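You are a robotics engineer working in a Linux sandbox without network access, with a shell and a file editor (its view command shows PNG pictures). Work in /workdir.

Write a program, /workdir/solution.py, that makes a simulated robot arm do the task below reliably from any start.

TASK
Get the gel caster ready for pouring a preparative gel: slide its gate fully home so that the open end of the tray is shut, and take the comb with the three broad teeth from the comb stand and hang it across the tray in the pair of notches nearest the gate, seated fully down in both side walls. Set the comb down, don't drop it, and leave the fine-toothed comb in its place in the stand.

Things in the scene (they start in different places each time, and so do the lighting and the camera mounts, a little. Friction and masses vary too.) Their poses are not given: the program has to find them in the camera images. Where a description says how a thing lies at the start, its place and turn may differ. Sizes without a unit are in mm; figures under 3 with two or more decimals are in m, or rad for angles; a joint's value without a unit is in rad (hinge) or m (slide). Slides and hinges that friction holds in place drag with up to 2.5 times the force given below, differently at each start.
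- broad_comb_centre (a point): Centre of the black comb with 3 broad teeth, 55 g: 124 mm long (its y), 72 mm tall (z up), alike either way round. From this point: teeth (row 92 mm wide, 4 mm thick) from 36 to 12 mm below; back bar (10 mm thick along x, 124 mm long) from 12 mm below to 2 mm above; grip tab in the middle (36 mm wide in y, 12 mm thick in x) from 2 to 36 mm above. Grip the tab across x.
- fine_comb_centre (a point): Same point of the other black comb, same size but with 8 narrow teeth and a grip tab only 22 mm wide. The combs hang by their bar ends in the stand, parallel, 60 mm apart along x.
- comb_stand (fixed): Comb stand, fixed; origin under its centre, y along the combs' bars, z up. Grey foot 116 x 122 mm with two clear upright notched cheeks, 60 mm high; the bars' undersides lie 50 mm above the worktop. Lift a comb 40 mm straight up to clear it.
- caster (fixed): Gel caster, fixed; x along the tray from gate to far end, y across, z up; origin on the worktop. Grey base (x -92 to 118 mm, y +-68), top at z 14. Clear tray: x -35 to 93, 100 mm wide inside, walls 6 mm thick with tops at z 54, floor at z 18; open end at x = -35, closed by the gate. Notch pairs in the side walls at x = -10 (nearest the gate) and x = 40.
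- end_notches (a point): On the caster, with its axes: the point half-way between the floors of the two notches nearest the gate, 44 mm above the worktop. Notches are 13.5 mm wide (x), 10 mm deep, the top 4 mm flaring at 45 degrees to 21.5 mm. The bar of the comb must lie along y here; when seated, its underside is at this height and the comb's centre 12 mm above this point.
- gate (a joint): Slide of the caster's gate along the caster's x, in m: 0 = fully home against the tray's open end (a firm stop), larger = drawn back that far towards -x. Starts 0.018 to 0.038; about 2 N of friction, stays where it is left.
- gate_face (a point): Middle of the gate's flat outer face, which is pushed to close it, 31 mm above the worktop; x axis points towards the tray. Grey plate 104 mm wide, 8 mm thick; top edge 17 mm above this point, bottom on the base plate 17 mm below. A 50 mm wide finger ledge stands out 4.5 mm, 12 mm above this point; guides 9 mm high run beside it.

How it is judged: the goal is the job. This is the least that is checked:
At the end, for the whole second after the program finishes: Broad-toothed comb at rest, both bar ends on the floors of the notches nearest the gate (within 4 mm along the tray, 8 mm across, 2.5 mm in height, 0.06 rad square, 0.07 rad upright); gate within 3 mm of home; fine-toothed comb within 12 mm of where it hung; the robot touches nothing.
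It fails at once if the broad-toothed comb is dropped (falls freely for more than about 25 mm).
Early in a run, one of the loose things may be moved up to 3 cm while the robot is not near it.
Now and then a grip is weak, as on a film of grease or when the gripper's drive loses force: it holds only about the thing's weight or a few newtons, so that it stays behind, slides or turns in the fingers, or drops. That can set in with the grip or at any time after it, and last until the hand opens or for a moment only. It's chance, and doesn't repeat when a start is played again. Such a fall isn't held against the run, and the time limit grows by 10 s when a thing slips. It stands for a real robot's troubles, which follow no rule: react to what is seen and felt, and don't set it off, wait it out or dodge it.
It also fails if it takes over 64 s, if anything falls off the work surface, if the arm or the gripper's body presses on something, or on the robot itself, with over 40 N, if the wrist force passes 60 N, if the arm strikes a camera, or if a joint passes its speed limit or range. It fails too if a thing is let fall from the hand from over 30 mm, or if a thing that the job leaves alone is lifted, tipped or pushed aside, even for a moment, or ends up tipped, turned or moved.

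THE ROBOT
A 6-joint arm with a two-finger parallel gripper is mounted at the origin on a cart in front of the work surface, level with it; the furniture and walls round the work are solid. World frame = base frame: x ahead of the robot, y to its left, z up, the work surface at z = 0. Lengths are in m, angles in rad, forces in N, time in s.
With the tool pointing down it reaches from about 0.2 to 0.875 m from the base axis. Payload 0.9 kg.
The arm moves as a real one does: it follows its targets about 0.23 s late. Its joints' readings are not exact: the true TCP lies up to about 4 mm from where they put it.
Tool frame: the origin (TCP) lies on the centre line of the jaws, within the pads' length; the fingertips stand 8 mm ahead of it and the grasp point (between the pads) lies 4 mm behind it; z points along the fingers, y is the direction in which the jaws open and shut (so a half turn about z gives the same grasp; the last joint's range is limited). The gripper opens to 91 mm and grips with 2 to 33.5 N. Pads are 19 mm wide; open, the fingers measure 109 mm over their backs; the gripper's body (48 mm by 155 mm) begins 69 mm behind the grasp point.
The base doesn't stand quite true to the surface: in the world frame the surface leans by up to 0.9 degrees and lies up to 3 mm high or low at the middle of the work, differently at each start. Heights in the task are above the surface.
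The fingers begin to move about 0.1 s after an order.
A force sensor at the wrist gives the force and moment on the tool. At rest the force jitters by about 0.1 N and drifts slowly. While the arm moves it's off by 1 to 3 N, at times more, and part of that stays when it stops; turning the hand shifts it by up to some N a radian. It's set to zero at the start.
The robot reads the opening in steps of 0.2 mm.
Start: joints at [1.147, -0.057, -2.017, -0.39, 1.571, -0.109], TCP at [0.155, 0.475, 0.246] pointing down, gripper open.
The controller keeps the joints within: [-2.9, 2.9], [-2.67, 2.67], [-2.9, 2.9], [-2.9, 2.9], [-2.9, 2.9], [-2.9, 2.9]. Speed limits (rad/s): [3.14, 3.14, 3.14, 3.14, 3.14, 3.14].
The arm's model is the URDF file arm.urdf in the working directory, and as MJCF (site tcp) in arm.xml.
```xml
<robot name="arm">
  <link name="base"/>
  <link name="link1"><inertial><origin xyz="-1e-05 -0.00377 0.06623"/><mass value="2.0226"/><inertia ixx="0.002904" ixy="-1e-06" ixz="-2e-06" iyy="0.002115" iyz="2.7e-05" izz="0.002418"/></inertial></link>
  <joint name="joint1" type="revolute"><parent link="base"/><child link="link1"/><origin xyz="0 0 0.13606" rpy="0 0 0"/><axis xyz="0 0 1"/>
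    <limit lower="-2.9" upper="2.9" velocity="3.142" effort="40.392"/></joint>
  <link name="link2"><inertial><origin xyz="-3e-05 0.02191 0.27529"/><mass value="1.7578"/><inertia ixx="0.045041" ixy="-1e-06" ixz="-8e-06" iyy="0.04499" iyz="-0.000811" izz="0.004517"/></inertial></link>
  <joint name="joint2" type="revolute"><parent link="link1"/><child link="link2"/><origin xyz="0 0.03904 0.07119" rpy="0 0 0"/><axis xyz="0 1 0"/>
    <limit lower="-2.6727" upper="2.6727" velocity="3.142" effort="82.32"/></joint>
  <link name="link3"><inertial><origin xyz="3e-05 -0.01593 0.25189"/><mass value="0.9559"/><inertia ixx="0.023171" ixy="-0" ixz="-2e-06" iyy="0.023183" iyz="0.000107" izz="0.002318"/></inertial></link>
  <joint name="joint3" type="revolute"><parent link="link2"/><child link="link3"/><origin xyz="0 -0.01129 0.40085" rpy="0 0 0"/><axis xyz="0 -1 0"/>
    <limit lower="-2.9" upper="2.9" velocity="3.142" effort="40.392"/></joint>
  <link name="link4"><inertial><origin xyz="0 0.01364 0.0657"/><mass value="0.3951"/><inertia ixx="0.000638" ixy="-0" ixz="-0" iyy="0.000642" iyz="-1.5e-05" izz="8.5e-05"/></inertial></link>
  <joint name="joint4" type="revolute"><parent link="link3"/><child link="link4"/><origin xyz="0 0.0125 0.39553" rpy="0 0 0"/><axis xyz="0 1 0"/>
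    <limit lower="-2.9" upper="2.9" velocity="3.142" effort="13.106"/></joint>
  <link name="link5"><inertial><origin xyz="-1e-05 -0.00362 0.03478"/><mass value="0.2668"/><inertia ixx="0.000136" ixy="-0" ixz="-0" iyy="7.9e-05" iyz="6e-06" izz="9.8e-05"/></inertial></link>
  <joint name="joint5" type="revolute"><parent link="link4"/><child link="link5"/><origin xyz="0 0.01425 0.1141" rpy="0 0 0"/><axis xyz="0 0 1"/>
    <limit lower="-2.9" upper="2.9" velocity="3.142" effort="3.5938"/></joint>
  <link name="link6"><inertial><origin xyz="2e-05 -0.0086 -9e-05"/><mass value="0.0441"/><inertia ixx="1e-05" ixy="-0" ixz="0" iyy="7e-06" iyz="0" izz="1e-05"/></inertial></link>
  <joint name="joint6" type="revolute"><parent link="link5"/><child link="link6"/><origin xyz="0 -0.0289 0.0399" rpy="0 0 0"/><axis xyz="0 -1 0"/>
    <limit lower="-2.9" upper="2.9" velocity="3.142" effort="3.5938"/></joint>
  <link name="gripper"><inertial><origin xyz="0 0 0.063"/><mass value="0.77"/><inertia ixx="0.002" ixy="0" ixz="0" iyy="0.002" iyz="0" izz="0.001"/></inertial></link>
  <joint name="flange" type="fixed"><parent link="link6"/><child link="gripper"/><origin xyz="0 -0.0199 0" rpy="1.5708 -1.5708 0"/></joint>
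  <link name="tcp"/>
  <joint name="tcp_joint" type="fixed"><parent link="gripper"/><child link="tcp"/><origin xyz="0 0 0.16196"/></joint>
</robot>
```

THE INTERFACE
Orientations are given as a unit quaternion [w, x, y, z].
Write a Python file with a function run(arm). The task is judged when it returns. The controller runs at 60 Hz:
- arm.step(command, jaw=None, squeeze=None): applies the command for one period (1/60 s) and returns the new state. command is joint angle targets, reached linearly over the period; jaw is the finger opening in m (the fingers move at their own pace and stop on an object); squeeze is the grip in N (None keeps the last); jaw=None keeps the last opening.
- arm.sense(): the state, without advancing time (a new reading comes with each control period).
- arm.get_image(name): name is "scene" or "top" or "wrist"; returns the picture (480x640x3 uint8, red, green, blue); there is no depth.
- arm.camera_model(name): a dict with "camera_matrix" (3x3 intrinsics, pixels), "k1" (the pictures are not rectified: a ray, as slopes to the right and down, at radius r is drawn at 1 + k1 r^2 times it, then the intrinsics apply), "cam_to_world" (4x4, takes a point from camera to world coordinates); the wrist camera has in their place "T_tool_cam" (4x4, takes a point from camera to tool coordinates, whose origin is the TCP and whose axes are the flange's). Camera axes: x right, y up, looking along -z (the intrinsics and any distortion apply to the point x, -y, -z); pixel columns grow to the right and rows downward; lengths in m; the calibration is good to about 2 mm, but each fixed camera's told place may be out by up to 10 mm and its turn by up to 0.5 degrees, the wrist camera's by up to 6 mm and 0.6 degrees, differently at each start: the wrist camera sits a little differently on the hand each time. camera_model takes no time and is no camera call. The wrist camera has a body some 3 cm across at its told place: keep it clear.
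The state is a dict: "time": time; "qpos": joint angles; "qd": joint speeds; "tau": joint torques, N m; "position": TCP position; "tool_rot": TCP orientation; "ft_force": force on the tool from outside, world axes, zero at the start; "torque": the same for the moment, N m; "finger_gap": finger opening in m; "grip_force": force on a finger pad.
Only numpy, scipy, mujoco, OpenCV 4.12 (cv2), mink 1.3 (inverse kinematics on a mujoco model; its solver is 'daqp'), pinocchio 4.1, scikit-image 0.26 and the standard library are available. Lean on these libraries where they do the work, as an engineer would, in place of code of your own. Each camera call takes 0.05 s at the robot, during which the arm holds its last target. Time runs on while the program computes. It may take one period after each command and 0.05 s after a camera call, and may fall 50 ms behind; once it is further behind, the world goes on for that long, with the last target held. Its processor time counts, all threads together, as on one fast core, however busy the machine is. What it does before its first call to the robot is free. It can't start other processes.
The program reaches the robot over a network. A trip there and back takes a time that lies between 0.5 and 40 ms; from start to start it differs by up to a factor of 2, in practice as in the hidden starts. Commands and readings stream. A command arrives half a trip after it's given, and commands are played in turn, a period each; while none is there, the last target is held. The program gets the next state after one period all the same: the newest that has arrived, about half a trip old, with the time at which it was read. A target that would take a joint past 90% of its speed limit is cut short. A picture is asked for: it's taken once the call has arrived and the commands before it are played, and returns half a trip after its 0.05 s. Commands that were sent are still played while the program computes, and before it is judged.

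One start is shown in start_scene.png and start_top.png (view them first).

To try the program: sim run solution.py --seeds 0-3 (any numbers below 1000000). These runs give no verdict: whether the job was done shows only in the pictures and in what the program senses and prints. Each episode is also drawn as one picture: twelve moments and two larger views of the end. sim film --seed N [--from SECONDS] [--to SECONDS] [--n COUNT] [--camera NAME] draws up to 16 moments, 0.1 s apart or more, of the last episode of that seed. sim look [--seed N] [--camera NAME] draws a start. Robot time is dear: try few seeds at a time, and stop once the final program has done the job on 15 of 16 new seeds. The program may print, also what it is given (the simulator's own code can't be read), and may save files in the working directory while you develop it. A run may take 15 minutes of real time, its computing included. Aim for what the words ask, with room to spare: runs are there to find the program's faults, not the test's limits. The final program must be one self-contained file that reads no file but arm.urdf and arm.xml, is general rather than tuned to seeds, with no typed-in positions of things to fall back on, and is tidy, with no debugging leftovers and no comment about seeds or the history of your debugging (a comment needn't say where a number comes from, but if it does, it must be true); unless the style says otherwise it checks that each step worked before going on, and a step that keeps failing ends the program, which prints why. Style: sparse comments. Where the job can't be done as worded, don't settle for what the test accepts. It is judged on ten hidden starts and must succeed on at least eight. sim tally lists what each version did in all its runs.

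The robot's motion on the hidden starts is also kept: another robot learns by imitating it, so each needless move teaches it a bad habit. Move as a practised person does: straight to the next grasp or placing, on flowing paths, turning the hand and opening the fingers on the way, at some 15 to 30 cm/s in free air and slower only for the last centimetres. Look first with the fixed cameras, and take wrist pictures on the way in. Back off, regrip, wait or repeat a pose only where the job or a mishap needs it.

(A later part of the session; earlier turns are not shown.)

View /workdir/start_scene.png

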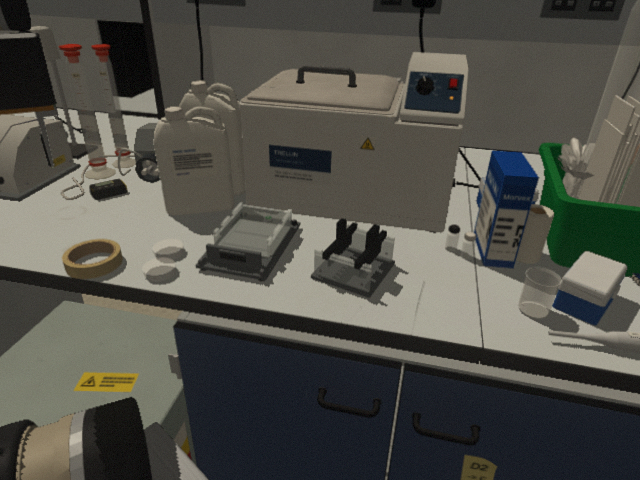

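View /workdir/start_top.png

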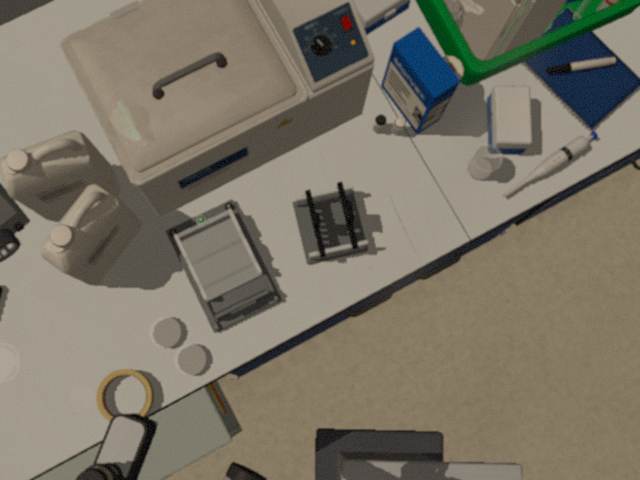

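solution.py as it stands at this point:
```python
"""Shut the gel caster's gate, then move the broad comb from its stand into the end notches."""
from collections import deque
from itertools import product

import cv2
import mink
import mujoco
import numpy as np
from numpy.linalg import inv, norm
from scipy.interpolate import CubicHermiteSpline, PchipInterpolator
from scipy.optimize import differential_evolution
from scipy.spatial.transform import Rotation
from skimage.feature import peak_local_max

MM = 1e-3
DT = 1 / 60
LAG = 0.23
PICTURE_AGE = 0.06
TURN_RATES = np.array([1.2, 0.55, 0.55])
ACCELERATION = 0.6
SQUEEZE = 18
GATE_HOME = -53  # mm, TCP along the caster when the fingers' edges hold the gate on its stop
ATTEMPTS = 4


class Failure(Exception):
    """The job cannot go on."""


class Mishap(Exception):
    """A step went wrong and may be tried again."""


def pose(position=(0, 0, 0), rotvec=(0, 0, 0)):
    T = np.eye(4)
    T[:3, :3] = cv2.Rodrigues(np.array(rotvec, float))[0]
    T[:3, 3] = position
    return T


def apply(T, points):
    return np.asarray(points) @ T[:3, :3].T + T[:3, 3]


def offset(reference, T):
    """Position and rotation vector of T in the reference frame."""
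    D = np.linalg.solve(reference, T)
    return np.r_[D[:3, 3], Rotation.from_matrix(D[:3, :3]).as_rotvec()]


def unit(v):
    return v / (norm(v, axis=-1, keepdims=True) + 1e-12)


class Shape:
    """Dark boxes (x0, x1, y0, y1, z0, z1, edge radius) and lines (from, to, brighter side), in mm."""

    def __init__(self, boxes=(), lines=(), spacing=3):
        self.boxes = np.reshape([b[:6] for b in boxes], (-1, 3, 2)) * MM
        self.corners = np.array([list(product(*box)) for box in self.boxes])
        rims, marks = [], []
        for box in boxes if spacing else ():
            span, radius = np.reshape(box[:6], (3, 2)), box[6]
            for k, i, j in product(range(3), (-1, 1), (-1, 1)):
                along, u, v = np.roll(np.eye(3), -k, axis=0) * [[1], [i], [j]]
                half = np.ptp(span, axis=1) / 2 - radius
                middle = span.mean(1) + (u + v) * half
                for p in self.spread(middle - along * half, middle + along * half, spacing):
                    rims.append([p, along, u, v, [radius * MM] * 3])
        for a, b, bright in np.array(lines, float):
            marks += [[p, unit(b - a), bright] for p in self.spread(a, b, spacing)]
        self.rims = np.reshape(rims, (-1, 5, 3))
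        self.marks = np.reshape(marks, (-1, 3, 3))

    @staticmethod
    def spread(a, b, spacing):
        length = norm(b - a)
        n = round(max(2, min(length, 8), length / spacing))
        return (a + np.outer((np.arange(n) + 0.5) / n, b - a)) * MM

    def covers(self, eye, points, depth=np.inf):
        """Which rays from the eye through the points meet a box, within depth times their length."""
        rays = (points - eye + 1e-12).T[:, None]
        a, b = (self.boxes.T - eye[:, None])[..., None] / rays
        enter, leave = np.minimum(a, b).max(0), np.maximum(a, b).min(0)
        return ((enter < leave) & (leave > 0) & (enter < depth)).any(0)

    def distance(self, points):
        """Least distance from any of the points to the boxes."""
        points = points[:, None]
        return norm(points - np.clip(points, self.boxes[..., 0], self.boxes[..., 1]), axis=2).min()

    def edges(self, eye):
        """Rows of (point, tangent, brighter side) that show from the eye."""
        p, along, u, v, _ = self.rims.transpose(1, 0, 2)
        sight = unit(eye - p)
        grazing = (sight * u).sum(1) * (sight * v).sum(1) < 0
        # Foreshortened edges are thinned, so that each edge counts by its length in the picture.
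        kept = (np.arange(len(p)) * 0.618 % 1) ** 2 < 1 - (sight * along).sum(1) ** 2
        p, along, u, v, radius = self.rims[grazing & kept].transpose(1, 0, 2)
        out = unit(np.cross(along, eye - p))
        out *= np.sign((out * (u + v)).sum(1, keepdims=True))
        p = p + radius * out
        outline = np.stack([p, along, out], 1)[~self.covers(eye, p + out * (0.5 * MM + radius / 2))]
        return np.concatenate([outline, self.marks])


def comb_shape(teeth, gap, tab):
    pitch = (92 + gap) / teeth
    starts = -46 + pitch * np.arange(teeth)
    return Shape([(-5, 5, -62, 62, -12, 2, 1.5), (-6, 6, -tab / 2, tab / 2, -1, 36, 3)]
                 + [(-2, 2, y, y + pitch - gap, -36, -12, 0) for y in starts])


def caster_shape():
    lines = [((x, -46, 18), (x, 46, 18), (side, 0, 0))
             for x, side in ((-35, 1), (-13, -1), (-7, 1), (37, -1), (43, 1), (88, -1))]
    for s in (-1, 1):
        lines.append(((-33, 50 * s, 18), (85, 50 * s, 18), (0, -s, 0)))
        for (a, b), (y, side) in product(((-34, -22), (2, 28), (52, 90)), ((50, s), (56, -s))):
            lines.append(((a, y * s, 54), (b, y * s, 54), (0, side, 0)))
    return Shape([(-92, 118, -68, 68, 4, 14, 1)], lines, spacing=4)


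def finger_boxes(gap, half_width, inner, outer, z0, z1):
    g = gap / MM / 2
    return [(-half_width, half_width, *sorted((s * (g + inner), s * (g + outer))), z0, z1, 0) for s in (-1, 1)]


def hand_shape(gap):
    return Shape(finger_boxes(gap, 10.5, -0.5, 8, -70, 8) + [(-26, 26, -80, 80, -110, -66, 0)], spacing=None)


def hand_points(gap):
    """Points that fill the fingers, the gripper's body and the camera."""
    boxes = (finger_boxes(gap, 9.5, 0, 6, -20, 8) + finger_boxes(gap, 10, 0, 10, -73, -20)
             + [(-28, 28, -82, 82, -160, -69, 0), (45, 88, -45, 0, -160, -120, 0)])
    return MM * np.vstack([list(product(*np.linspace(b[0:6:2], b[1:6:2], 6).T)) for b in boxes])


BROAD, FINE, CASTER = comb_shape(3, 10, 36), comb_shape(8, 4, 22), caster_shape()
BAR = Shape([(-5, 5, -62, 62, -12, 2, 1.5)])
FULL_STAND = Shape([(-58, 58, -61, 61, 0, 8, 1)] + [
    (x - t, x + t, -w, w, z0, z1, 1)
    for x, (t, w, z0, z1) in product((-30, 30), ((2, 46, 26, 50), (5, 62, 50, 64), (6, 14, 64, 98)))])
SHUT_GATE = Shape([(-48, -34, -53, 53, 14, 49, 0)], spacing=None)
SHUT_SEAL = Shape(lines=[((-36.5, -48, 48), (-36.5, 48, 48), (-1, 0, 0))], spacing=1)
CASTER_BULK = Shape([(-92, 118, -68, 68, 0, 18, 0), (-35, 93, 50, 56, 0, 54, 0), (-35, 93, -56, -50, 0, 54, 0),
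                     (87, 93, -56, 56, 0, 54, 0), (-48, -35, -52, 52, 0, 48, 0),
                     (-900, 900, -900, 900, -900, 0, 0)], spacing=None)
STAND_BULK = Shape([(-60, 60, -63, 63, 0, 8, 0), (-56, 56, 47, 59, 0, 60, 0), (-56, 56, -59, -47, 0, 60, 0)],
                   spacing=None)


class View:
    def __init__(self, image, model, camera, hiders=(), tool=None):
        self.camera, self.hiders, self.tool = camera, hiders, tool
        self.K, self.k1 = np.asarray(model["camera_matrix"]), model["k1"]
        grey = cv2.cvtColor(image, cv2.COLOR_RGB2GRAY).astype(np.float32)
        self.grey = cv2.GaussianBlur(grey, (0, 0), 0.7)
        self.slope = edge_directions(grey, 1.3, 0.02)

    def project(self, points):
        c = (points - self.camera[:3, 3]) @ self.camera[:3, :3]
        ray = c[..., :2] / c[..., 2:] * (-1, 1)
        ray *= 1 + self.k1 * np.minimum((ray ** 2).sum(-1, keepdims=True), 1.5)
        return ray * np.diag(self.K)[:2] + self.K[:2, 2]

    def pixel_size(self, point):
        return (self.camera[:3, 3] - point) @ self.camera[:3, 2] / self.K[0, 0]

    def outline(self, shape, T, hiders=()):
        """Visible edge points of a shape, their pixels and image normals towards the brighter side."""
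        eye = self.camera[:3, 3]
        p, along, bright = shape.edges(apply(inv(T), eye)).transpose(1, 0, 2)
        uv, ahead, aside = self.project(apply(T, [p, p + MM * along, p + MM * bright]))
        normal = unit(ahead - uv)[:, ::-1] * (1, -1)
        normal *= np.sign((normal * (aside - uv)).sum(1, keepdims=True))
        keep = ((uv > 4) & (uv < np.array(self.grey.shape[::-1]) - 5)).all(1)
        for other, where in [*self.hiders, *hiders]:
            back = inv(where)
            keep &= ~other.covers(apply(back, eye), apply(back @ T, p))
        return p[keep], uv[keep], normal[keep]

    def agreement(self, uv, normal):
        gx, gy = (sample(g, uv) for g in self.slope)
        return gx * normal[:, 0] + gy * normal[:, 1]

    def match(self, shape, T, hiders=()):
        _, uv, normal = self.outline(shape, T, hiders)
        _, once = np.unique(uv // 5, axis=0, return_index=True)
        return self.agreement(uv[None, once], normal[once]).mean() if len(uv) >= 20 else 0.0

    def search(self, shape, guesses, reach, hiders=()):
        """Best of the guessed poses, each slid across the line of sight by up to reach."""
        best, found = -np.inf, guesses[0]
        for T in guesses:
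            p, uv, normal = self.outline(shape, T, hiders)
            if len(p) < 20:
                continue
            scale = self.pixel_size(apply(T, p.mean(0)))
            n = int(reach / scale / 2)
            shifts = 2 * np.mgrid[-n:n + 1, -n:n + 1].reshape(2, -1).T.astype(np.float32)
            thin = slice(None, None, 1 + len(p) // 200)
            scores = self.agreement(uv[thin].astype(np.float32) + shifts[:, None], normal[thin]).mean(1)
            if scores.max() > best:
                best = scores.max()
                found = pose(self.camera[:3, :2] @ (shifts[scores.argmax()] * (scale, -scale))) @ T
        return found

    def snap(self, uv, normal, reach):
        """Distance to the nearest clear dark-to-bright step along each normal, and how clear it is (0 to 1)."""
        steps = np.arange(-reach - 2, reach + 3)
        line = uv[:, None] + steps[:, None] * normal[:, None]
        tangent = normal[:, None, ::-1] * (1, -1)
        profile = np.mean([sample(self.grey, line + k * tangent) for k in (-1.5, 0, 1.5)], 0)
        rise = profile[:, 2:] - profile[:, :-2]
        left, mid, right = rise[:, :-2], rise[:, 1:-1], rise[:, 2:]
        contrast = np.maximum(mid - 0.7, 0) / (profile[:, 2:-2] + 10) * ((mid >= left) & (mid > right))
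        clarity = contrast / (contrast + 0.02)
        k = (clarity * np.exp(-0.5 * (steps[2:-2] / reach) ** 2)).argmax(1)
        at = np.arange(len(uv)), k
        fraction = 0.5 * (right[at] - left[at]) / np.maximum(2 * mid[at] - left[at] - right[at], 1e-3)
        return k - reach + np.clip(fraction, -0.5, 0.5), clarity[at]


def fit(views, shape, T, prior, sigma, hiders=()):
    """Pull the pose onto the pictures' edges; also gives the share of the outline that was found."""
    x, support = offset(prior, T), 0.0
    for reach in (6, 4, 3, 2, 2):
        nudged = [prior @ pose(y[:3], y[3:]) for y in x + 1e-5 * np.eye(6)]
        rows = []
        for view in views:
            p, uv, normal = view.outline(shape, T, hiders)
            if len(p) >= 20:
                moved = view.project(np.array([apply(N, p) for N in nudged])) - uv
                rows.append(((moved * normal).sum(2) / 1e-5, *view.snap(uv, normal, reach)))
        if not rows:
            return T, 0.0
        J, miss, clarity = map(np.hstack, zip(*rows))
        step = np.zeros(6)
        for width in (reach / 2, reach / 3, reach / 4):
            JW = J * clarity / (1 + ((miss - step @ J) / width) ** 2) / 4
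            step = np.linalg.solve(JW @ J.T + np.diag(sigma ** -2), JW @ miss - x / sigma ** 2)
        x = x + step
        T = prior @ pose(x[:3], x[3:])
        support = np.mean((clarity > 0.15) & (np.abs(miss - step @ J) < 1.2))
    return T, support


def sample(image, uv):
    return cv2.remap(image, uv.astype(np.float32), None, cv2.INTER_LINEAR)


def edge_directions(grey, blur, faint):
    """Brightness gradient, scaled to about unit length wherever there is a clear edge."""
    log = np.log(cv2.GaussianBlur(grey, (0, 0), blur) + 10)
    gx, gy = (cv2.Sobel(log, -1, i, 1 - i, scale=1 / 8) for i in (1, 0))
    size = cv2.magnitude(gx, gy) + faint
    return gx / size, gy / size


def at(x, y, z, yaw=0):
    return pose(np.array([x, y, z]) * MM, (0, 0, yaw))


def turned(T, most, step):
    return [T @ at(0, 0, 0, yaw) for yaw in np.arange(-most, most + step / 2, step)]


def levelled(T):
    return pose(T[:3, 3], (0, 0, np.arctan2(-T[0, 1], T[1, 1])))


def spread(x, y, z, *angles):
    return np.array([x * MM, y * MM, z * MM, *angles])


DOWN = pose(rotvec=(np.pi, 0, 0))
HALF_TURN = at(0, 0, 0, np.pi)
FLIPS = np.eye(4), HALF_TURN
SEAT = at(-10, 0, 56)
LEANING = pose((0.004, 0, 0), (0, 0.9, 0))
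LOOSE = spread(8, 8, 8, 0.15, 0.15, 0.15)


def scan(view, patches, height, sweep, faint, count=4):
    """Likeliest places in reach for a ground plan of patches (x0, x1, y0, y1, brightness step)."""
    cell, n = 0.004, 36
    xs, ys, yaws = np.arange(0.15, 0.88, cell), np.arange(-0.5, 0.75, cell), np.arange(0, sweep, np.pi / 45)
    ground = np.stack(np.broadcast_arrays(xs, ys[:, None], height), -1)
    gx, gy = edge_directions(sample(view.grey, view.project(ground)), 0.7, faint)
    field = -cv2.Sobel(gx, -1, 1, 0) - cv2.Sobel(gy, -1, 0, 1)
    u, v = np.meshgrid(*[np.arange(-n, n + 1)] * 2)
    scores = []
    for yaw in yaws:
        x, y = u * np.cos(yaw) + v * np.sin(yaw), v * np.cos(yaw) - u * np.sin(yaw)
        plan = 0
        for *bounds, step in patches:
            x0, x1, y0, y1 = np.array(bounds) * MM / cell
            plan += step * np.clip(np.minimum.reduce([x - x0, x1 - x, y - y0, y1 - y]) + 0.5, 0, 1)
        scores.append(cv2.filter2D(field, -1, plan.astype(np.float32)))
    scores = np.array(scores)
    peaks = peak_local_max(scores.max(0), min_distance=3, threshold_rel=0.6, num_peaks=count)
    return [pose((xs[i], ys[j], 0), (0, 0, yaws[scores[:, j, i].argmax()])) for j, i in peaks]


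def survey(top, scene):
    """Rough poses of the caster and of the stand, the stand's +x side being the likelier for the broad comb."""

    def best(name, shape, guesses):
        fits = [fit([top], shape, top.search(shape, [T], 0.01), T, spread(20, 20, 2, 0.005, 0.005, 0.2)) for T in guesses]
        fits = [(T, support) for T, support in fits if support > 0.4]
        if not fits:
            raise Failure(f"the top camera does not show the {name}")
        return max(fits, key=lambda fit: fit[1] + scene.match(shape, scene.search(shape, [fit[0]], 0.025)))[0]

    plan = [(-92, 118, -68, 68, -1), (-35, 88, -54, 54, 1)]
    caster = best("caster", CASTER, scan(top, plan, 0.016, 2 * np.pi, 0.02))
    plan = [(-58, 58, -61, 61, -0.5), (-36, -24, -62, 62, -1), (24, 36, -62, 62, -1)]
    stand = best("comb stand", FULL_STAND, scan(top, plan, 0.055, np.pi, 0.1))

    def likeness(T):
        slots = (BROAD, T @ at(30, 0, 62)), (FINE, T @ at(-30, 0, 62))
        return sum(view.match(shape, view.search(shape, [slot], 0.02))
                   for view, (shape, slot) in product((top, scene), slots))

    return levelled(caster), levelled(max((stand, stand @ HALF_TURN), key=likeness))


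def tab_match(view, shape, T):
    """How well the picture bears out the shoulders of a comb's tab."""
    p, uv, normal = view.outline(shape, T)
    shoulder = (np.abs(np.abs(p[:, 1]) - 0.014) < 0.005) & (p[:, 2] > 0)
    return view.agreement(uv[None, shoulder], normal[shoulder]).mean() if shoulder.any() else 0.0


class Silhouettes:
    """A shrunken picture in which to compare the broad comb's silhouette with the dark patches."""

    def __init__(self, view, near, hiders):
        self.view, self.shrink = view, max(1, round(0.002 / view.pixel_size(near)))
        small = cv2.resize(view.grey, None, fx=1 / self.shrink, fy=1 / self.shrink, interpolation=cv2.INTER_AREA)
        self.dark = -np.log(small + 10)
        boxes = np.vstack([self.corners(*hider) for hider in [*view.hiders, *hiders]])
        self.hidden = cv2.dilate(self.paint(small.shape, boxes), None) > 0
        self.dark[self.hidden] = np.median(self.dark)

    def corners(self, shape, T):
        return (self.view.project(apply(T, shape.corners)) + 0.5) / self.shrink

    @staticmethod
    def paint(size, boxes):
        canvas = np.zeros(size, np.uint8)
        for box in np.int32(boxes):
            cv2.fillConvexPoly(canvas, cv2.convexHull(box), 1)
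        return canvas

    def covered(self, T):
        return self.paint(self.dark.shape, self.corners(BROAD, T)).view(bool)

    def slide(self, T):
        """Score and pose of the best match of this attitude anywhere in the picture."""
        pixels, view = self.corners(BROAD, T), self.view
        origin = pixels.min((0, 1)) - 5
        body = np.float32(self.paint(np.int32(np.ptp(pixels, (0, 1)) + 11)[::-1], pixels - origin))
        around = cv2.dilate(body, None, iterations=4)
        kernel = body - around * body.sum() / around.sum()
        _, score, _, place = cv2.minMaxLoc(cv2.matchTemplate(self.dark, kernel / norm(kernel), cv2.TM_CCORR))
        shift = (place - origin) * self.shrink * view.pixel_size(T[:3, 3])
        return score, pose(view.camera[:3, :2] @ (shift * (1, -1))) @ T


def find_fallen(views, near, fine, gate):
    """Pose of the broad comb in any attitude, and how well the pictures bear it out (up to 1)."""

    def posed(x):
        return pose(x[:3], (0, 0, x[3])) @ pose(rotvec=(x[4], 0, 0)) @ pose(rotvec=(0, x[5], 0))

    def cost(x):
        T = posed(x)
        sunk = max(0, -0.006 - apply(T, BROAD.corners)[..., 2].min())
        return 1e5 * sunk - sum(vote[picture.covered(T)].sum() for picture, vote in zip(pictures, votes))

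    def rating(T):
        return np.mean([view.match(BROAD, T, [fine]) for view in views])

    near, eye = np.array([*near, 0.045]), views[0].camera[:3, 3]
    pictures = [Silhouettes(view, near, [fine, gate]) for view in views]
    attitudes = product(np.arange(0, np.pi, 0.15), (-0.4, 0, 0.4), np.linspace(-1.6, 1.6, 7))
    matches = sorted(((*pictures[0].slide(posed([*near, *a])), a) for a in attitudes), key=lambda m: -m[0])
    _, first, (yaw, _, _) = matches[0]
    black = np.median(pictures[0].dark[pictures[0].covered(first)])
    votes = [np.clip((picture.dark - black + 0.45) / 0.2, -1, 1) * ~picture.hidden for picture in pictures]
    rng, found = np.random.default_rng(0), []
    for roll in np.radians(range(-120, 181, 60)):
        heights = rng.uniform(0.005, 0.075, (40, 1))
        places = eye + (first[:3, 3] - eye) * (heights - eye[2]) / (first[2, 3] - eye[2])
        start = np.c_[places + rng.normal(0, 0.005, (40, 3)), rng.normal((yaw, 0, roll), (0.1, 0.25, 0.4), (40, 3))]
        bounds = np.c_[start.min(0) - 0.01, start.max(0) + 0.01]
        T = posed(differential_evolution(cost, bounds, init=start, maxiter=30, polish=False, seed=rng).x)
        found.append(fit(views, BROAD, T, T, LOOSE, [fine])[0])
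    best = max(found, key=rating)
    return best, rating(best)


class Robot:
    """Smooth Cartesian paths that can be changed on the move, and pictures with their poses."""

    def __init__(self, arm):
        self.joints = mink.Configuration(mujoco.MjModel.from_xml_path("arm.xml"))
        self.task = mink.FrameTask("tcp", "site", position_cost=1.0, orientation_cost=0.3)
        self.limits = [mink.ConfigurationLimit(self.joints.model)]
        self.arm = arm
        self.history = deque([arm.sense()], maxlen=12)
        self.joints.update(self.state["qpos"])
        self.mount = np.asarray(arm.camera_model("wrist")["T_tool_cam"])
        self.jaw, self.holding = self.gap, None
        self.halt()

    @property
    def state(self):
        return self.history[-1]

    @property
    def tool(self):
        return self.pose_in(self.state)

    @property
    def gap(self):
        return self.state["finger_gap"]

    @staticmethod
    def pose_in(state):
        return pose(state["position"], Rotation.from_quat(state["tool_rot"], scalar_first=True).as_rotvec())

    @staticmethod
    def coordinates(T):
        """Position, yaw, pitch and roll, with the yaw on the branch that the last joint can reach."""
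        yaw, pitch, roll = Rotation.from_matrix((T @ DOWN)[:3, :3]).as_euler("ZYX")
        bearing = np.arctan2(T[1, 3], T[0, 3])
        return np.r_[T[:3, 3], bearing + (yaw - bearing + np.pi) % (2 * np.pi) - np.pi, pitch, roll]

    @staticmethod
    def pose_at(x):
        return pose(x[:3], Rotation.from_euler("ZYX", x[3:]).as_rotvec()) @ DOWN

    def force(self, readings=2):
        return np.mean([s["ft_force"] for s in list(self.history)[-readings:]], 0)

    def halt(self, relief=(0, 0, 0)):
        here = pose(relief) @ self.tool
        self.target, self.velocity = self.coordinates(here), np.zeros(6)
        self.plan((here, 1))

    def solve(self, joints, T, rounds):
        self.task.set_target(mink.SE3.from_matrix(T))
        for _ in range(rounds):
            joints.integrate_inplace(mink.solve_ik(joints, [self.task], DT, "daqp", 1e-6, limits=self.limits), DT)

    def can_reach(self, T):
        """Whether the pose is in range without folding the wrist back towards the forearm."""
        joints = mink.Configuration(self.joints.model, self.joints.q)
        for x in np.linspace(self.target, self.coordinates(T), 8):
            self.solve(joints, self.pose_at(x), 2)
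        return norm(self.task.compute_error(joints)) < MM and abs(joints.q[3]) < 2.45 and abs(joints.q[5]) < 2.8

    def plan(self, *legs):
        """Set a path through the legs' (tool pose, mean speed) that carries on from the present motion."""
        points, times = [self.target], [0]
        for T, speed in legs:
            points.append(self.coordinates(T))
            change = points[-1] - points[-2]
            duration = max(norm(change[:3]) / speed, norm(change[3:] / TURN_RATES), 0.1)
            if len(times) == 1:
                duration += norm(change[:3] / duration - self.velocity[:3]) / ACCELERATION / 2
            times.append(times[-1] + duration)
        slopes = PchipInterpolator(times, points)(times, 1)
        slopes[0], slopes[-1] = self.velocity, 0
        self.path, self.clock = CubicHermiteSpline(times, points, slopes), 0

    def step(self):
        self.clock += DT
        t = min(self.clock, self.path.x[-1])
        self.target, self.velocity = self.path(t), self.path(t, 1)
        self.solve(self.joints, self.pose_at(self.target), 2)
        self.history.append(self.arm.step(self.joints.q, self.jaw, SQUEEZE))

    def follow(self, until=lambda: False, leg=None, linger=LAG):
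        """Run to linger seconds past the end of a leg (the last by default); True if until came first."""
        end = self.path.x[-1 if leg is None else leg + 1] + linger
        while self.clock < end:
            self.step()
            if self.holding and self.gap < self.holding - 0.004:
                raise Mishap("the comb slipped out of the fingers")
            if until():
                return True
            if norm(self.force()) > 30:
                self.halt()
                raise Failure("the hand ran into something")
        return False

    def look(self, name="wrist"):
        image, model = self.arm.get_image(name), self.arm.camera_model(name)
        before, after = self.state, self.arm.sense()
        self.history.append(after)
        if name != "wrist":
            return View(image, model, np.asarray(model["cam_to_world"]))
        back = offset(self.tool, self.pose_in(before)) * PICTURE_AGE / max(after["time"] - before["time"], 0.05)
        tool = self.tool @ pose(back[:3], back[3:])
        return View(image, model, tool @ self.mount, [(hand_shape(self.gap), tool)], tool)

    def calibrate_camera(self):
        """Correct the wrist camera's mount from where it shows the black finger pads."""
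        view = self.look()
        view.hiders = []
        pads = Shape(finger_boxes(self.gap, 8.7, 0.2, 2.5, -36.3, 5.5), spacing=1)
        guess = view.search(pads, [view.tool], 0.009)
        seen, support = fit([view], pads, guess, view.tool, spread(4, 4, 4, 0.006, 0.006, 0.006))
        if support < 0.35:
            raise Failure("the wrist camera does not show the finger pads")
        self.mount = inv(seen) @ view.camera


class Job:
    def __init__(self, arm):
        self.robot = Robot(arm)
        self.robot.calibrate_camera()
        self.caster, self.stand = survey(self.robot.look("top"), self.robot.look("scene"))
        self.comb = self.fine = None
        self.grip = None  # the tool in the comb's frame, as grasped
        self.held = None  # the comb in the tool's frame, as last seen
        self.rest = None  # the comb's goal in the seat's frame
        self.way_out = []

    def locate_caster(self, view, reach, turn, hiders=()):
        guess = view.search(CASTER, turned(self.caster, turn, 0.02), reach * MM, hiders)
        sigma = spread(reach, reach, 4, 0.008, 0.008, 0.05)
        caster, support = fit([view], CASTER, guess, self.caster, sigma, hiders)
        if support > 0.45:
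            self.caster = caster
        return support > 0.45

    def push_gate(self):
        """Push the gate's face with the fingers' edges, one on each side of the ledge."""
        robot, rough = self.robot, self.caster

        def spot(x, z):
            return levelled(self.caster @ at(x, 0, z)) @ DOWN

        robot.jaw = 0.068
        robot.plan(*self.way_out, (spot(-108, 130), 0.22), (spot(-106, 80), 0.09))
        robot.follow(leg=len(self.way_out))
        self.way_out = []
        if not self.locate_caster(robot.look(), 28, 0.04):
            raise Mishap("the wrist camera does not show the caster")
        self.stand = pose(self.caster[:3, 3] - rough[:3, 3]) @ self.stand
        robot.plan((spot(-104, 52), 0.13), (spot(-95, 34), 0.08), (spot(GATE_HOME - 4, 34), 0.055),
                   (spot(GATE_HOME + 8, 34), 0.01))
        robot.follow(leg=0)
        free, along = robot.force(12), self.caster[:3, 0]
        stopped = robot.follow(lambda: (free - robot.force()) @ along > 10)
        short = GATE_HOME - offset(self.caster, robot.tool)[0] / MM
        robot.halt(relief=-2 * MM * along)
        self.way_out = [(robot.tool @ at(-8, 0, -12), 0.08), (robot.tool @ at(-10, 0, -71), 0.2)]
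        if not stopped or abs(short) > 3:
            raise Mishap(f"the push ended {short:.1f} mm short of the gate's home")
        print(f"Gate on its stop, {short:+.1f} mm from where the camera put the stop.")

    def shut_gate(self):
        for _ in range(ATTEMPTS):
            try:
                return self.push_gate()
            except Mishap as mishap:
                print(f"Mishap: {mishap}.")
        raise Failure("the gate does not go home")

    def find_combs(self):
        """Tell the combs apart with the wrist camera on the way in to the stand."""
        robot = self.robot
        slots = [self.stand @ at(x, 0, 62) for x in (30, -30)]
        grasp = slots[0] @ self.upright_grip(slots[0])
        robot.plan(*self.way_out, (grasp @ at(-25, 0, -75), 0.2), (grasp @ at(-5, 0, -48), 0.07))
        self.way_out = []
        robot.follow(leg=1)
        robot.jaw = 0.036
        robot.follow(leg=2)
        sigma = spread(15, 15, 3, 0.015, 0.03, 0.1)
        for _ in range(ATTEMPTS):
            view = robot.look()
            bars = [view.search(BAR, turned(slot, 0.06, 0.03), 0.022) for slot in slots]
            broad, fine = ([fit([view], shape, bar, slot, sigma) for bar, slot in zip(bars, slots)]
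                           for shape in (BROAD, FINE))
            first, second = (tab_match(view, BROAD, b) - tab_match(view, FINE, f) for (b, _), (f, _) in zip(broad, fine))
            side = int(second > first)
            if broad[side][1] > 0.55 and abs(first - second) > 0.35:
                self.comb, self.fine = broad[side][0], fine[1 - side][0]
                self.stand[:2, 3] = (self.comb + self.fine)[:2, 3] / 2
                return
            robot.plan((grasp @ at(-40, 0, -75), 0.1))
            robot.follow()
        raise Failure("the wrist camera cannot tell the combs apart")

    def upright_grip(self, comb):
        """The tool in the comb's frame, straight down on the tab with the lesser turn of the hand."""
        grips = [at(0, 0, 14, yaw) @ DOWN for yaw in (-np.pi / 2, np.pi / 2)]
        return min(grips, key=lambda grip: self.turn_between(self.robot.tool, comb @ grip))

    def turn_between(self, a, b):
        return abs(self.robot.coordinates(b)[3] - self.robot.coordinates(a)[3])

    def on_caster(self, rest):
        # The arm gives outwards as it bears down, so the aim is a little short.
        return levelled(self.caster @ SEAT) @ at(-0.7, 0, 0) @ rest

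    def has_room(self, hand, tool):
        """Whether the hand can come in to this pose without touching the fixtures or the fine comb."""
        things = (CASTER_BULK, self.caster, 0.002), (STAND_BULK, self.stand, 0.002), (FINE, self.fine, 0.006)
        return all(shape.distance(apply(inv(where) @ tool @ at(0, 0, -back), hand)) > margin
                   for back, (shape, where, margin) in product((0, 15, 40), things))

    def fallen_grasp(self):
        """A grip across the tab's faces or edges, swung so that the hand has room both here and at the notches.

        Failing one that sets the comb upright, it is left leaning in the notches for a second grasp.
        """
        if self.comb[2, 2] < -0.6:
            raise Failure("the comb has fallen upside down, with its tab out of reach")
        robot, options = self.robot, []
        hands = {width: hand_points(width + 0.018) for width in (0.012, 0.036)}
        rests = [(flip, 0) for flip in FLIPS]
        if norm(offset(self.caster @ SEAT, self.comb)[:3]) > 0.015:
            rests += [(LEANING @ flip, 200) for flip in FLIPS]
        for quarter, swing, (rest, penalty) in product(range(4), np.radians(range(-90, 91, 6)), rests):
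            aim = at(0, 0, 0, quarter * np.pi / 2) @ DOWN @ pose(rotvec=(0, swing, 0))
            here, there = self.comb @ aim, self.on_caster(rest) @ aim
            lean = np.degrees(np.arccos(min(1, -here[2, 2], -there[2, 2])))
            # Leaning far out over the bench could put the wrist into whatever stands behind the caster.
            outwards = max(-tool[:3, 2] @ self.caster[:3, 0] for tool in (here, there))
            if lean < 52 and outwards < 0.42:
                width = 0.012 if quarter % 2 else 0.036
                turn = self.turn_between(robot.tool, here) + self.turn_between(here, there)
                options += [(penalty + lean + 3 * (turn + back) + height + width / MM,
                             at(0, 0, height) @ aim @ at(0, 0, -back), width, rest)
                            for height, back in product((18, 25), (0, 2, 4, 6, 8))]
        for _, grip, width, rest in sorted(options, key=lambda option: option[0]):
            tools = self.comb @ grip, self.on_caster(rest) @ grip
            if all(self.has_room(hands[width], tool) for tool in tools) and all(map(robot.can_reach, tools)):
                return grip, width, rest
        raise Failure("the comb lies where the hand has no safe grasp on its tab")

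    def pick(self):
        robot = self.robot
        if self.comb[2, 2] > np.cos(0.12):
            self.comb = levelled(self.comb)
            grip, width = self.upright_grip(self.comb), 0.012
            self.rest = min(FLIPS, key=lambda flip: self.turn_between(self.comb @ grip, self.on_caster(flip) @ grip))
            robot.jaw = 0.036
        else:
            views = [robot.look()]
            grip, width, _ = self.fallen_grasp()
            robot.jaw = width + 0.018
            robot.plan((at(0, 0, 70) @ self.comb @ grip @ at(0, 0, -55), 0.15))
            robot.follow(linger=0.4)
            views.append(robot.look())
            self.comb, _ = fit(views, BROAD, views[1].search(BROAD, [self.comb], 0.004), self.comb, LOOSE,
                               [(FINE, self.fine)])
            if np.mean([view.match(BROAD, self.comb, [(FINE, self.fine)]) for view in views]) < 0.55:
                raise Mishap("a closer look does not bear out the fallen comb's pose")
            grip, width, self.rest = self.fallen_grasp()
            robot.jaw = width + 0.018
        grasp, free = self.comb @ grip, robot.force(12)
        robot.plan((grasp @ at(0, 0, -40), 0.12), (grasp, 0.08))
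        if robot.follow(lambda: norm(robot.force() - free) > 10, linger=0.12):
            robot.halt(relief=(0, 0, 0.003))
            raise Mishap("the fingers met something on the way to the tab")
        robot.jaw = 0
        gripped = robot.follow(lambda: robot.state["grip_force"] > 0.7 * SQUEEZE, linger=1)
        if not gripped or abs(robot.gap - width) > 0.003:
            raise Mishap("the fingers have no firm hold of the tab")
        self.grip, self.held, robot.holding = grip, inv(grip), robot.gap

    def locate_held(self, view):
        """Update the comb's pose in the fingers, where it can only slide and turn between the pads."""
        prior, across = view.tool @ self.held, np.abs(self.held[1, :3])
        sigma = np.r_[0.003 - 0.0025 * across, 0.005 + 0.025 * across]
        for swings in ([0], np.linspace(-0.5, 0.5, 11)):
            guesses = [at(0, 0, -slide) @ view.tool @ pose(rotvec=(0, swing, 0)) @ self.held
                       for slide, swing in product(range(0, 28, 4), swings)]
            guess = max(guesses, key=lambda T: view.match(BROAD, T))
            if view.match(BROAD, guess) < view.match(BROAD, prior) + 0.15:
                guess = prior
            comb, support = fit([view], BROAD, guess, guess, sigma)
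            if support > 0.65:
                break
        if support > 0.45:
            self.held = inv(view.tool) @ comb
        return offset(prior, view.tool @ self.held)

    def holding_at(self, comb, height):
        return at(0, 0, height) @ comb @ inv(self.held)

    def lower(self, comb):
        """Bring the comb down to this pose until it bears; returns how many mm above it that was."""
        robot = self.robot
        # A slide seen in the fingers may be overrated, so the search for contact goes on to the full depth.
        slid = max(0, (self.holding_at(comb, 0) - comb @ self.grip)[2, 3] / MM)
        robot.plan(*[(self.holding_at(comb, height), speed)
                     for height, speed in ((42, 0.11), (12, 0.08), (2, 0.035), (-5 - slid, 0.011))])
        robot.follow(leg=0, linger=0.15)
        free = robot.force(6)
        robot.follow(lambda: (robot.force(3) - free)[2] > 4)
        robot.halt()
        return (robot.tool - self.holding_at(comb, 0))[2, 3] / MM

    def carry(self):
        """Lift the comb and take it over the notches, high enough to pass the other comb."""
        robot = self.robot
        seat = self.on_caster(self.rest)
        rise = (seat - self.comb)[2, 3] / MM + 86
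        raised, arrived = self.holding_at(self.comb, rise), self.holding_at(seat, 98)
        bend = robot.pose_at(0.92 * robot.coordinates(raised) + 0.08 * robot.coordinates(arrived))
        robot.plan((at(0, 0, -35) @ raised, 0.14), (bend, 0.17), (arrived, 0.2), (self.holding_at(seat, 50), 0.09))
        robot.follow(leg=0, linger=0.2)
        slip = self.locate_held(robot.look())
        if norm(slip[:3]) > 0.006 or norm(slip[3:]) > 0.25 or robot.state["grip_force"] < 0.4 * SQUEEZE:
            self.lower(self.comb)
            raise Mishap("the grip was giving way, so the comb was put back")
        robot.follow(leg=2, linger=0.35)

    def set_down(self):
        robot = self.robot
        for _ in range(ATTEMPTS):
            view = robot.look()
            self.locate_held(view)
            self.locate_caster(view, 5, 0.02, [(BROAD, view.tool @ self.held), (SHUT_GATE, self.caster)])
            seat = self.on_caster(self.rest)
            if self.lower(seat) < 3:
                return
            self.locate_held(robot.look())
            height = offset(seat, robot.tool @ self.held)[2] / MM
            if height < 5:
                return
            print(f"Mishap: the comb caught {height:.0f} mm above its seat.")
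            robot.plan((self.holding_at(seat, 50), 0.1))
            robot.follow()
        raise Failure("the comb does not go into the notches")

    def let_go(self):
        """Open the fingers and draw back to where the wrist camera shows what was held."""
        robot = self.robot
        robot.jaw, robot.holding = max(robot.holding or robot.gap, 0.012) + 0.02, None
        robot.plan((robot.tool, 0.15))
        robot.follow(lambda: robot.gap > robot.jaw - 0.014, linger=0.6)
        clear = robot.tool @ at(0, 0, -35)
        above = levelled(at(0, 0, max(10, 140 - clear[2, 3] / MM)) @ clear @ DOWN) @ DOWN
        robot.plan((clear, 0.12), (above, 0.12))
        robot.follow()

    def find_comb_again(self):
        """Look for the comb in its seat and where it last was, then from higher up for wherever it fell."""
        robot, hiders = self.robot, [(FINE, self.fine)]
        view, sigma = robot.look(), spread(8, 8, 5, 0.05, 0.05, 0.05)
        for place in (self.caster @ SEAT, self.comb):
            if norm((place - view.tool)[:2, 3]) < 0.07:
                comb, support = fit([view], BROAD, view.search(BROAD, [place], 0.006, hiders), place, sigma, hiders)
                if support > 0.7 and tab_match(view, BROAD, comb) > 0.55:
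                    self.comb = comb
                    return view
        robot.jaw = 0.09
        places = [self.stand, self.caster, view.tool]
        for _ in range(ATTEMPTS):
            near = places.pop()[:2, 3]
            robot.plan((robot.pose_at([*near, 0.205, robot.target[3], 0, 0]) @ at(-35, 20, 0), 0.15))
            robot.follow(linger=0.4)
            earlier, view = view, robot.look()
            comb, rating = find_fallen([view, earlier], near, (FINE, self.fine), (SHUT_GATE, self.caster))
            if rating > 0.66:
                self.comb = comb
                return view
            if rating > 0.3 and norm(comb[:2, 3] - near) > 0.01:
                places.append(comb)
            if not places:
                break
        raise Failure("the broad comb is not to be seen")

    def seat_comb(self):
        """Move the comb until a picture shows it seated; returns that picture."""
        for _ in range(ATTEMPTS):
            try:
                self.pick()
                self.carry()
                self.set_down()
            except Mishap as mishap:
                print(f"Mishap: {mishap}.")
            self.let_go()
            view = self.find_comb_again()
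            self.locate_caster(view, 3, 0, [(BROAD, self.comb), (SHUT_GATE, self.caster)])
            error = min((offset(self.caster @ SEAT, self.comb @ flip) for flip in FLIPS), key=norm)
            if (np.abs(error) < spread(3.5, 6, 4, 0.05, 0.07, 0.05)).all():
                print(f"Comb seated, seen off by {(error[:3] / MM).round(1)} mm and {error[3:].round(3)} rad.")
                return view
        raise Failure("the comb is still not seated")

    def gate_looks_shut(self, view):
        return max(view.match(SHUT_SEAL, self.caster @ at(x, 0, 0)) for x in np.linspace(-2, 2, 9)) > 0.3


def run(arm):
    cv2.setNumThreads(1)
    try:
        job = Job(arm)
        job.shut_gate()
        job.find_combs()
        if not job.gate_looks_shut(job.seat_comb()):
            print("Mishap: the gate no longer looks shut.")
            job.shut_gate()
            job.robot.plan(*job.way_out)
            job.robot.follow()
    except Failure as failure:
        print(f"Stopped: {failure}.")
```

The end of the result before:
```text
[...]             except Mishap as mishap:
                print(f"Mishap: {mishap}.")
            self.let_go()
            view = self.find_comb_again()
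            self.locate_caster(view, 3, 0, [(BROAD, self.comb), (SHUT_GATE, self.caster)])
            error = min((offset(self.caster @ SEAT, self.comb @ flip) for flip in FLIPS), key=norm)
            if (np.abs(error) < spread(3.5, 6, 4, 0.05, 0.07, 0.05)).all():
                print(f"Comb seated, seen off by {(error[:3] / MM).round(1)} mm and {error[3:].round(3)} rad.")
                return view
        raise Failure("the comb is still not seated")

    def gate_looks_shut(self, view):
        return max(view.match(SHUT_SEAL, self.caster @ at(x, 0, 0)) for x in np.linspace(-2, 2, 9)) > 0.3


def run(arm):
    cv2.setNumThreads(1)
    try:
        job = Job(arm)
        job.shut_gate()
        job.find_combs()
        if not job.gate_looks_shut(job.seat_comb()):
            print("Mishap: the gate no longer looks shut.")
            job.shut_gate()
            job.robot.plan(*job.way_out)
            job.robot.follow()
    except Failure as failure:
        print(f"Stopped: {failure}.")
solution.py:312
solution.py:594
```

```bash
cd /workdir; python - <<'E'
s=open('solution.py').read()
def rep(a,b):
    global s
    assert a in s,a
    s=s.replace(a,b)
a=s.index("def at(x"); b=s.index("def scan("); blk=s[a:b]; s=s[:a]+s[b:]
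rep("class Shape:",blk+"class Shape:")
rep("def at(x, y, z, yaw=0):\n",'def at(x, y, z, yaw=0):\n    """A level pose, with its position in mm."""\n')
rep("self.spread(","self.dots("); rep("def spread(a, b, spacing)","def dots(a, b, spacing)")
rep("points, depth=np.inf)","points)"); rep(", within depth times their length",""); rep(" & (enter < depth)","")
rep("        at = np.arange(len(uv)), k\n","        left, mid, right, clarity = (a[np.arange(len(uv)), k] for a in (left, mid, right, clarity))\n"); rep("[at]","")
rep('''        fits = [fit([top], shape, top.search(shape, [T], 0.01), T, spread(20, 20, 2, 0.005, 0.005, 0.2)) for T in guesses]
''','''        sigma = spread(20, 20, 2, 0.005, 0.005, 0.2)
        fits = [fit([top], shape, top.search(shape, [T], 0.01), T, sigma) for T in guesses]
''')
rep("lambda fit: fit[1] + scene.match(shape, scene.search(shape, [fit[0]]","lambda f: f[1] + scene.match(shape, scene.search(shape, [f[0]]")
rep("tab_match(view, FINE, f) for (b, _)","tab_match(view, FINE, f)\n                             for (b, _)")
rep('''        robot.follow(leg=0, linger=0.15)
        free = robot.force(6)
        robot.follow(lambda: (robot.force(3) - free)[2] > 4)
        robot.halt()
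''','''        try:
            robot.follow(leg=0, linger=0.15)
            free = robot.force(6)
            robot.follow(lambda: (robot.force(3) - free)[2] > 4)
        finally:
            robot.halt()
''')
rep("spread(3.5, 6, 4, 0.05, 0.07, 0.05)","spread(3.5, 6, 3, 0.04, 0.07, 0.05)")
open('solution.py','w').write(s)
E
sim run solution.py --seeds 100-103; sim run solution.py --seeds 104-107
```

```text
seed 100: ran (14.97 s, 0.53 s of it while the program computed)
  peaks (forces smoothed over 0.04 s; joint_speed as a share of its limit): {'wrist_N': 20.1, 'joint_speed': 0.41}
  printed:
    Gate on its stop, -0.1 mm from where the camera put the stop.
    Comb seated, seen off by [ 0.3 -0.4 -0.7] mm and [-0.01  -0.004  0.002] rad.
seed 101: ran (14.16 s, 0.54 s of it while the program computed)
  peaks (forces smoothed over 0.04 s; joint_speed as a share of its limit): {'wrist_N': 20.16, 'joint_speed': 0.27}
  printed:
    Gate on its stop, -0.1 mm from where the camera put the stop.
    Comb seated, seen off by [ 0.5 -0.2 -1. ] mm and [ 0.003 -0.001  0.006] rad.
seed 102: ran (20.59 s, 0.53 s of it while the program computed)
  peaks (forces smoothed over 0.04 s; joint_speed as a share of its limit): {'wrist_N': 19.93, 'joint_speed': 0.42}
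  printed:
    Gate on its stop, -0.1 mm from where the camera put the stop.
    Mishap: the grip was giving way, so the comb was put back.
    Comb seated, seen off by [ 0.9  0.2 -0.3] mm and [-0.004 -0.002  0.005] rad.
seed 103: ran (14.23 s, 0.51 s of it while the program computed)
  peaks (forces smoothed over 0.04 s; joint_speed as a share of its limit): {'wrist_N': 21.18, 'joint_speed': 0.54}
  printed:
    Gate on its stop, -0.1 mm from where the camera put the stop.
    Comb seated, seen off by [ 0.5  0.4 -0.2] mm and [-0.001 -0.007 -0.001] rad.
seed 100 drawn, picture: /workdir/pics/film_28_100.png
seed 101 drawn, picture: /workdir/pics/film_28_101.png
seed 102 drawn, picture: /workdir/pics/film_28_102.png
seed 103 drawn, picture: /workdir/pics/film_28_103.png
4 run
seed 104: ran (18.19 s, 0.48 s of it while the program computed)
  peaks (forces smoothed over 0.04 s; joint_speed as a share of its limit): {'wrist_N': 21.44, 'joint_speed': 0.64}
  printed:
    Gate on its stop, +0.3 mm from where the camera put the stop.
    Mishap: the comb slipped out of the fingers.
    Comb seated, seen off by [0.9 0.3 0.1] mm and [-0.002  0.007  0.002] rad.
seed 105: ran (14.13 s, 0.51 s of it while the program computed)
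  peaks (forces smoothed over 0.04 s; joint_speed as a share of its limit): {'wrist_N': 22.12, 'joint_speed': 0.62}
  printed:
    Gate on its stop, -0.1 mm from where the camera put the stop.
    Comb seated, seen off by [ 1.1  0.1 -0.2] mm and [0.004 0.004 0.007] rad.
seed 106: ran (17.3 s, 0.47 s of it while the program computed)
  peaks (forces smoothed over 0.04 s; joint_speed as a share of its limit): {'wrist_N': 21.7, 'joint_speed': 0.63}
  printed:
    Gate on its stop, +0.3 mm from where the camera put the stop.
    Mishap: the comb slipped out of the fingers.
    Comb seated, seen off by [ 1.6 -0.1  2.7] mm and [-0.028 -0.023  0.002] rad.
seed 107: ran (14.96 s, 0.48 s of it while the program computed)
  peaks (forces smoothed over 0.04 s; joint_speed as a share of its limit): {'wrist_N': 19.72, 'joint_speed': 0.61}
  printed:
    Gate on its stop, +0.2 mm from where the camera put the stop.
    Comb seated, seen off by [ 0.1  1.  -0.1] mm and [-0.006  0.001  0.005] rad.
seed 104 drawn, picture: /workdir/pics/film_32_104.png
seed 105 drawn, picture: /workdir/pics/film_32_105.png
seed 106 drawn, picture: /workdir/pics/film_32_106.png
seed 107 drawn, picture: /workdir/pics/film_32_107.png
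4 run
```

View /workdir/pics/film_32_106.png

```bash
cd /workdir; sim film --seed 106 --from 7.5 --to 10 --n 12 --camera wrist; cat solution.py harness.txt > dev.py; sim run dev.py --seeds 106
```

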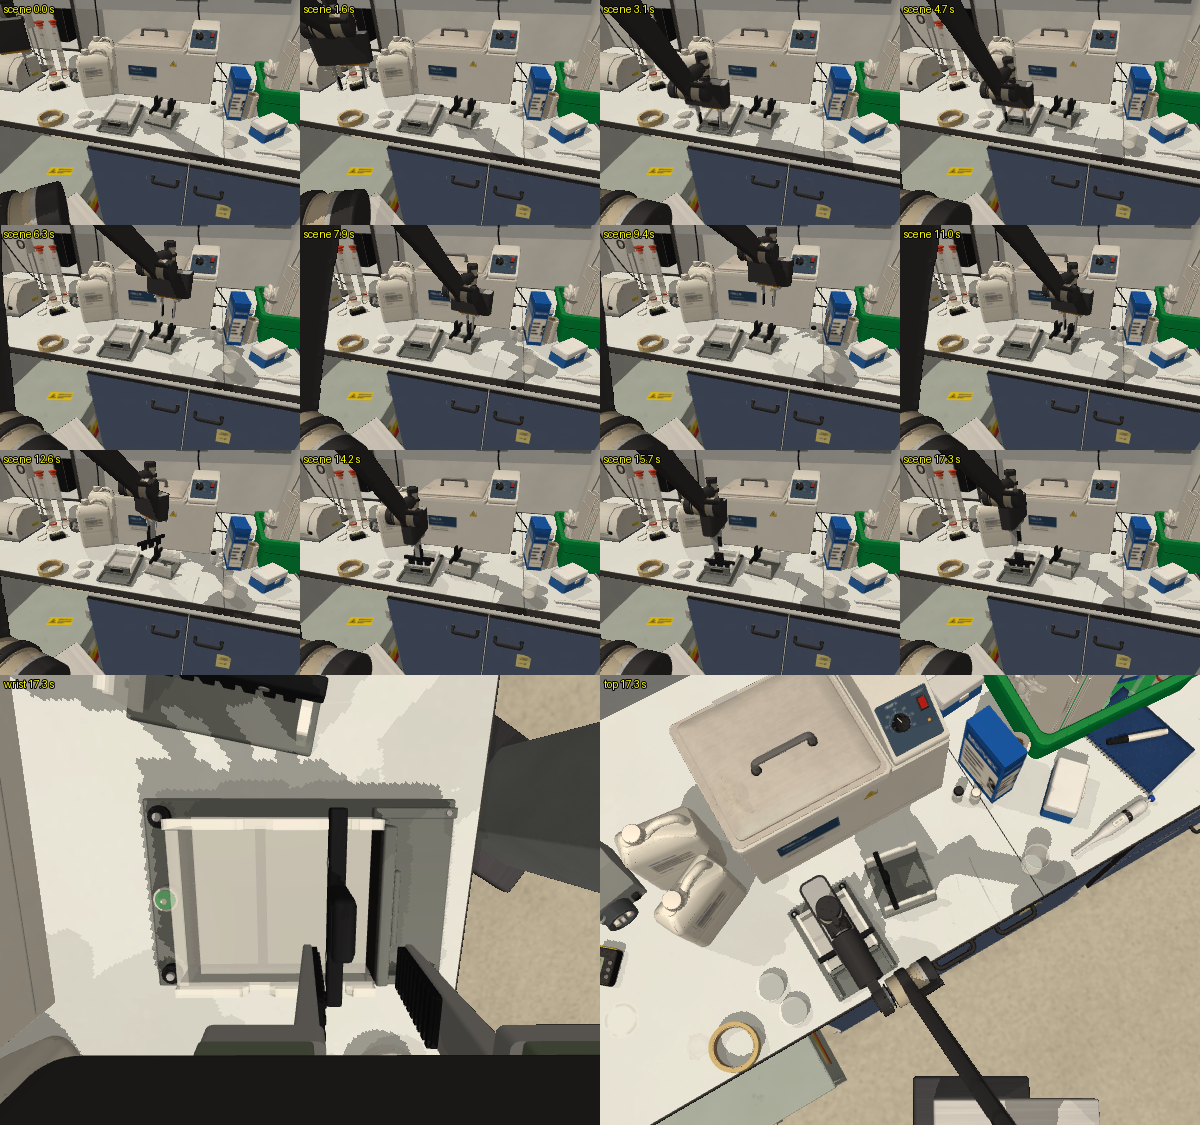

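```text
picture: /workdir/pics/part_1_106.png
seed 106: ran (19.25 s, 0.55 s of it while the program computed)
  peaks (forces smoothed over 0.04 s; joint_speed as a share of its limit): {'wrist_N': 22.21, 'joint_speed': 0.63}
  printed:
    0 0 pads [ 0.8  0.4 -1.3  4.5 -0.4  1.6] 0.86
    3 2.47 CASTER [ 3.3  8.4  1.3  3.4 -3.8  9.9] 0.75
    Gate on its stop, +0.3 mm from where the camera put the stop.
    4 6.28 BROAD [-0.1 -0.5 -1.2  6.2 14.3 16.4] 0.95
    4 6.28 BROAD [-0.6  0.2 -1.3  0.4  8.6 16.1] 0.91
    4 6.28 FINE [-0.  -0.4 -1.5  1.  15.  15.8] 0.87
    4 6.28 FINE [-0.6  0.1 -1.   5.9  7.5 15.7] 1.0
    Mishap: the comb slipped out of the fingers.
    5 9.48 BROAD [-0.2  0.9  0.7 14.6 13.1  0.4] 0.96
    5 9.48 CASTER [ 0.3  1.4 -3.5  6.3  0.1  2.2] 0.64
    6 11.91 BROAD [ 0.1 -0.8 -0.2  2.9 -1.2 -0.9] 0.95
    7 13.44 BROAD [ 0.1 -0.   0.   3.  -0.3 -0.6] 0.69
    7 13.44 CASTER [-0.7 -2.4 -2.4 -0.9 10.9 -3. ] 0.54
    8 14.57 BROAD [ 0.  -0.1 -0.8  1.9 -1.4 -0.2] 0.98
    Mishap: the comb caught 5 mm above its seat.
    9 15.43 BROAD [ 0.1 -0.  -0.6 -0.7 -1.3 -0.5] 0.95
    9 15.43 CASTER [ 0.2  0.3  0.5 -1.5  2.9  0.4] 0.49
    10 16.57 BROAD [ 0.  -0.  -0.3  3.6 -0.8 -0.4] 0.97
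    11 17.78 BROAD [  1.    0.6   2.4 -21.5 -28.4   3.4] 0.99
    11 17.78 CASTER [-0.1  0.  -0.4  3.1 -2.7  0.5] 0.54
    Comb seated, seen off by [1.3 0.8 2.8] mm and [-0.025 -0.026  0.003] rad.
    seal [ 0.3  0.4  0.6  0.7  0.8  0.8  0.9  0.8  0.8  0.7  0.6  0.4  0.2  0.  -0.1 -0.2 -0.3]
    data/r_17981282.pkl
seed 106 drawn, picture: /workdir/pics/film_33_106.png
1 run
```

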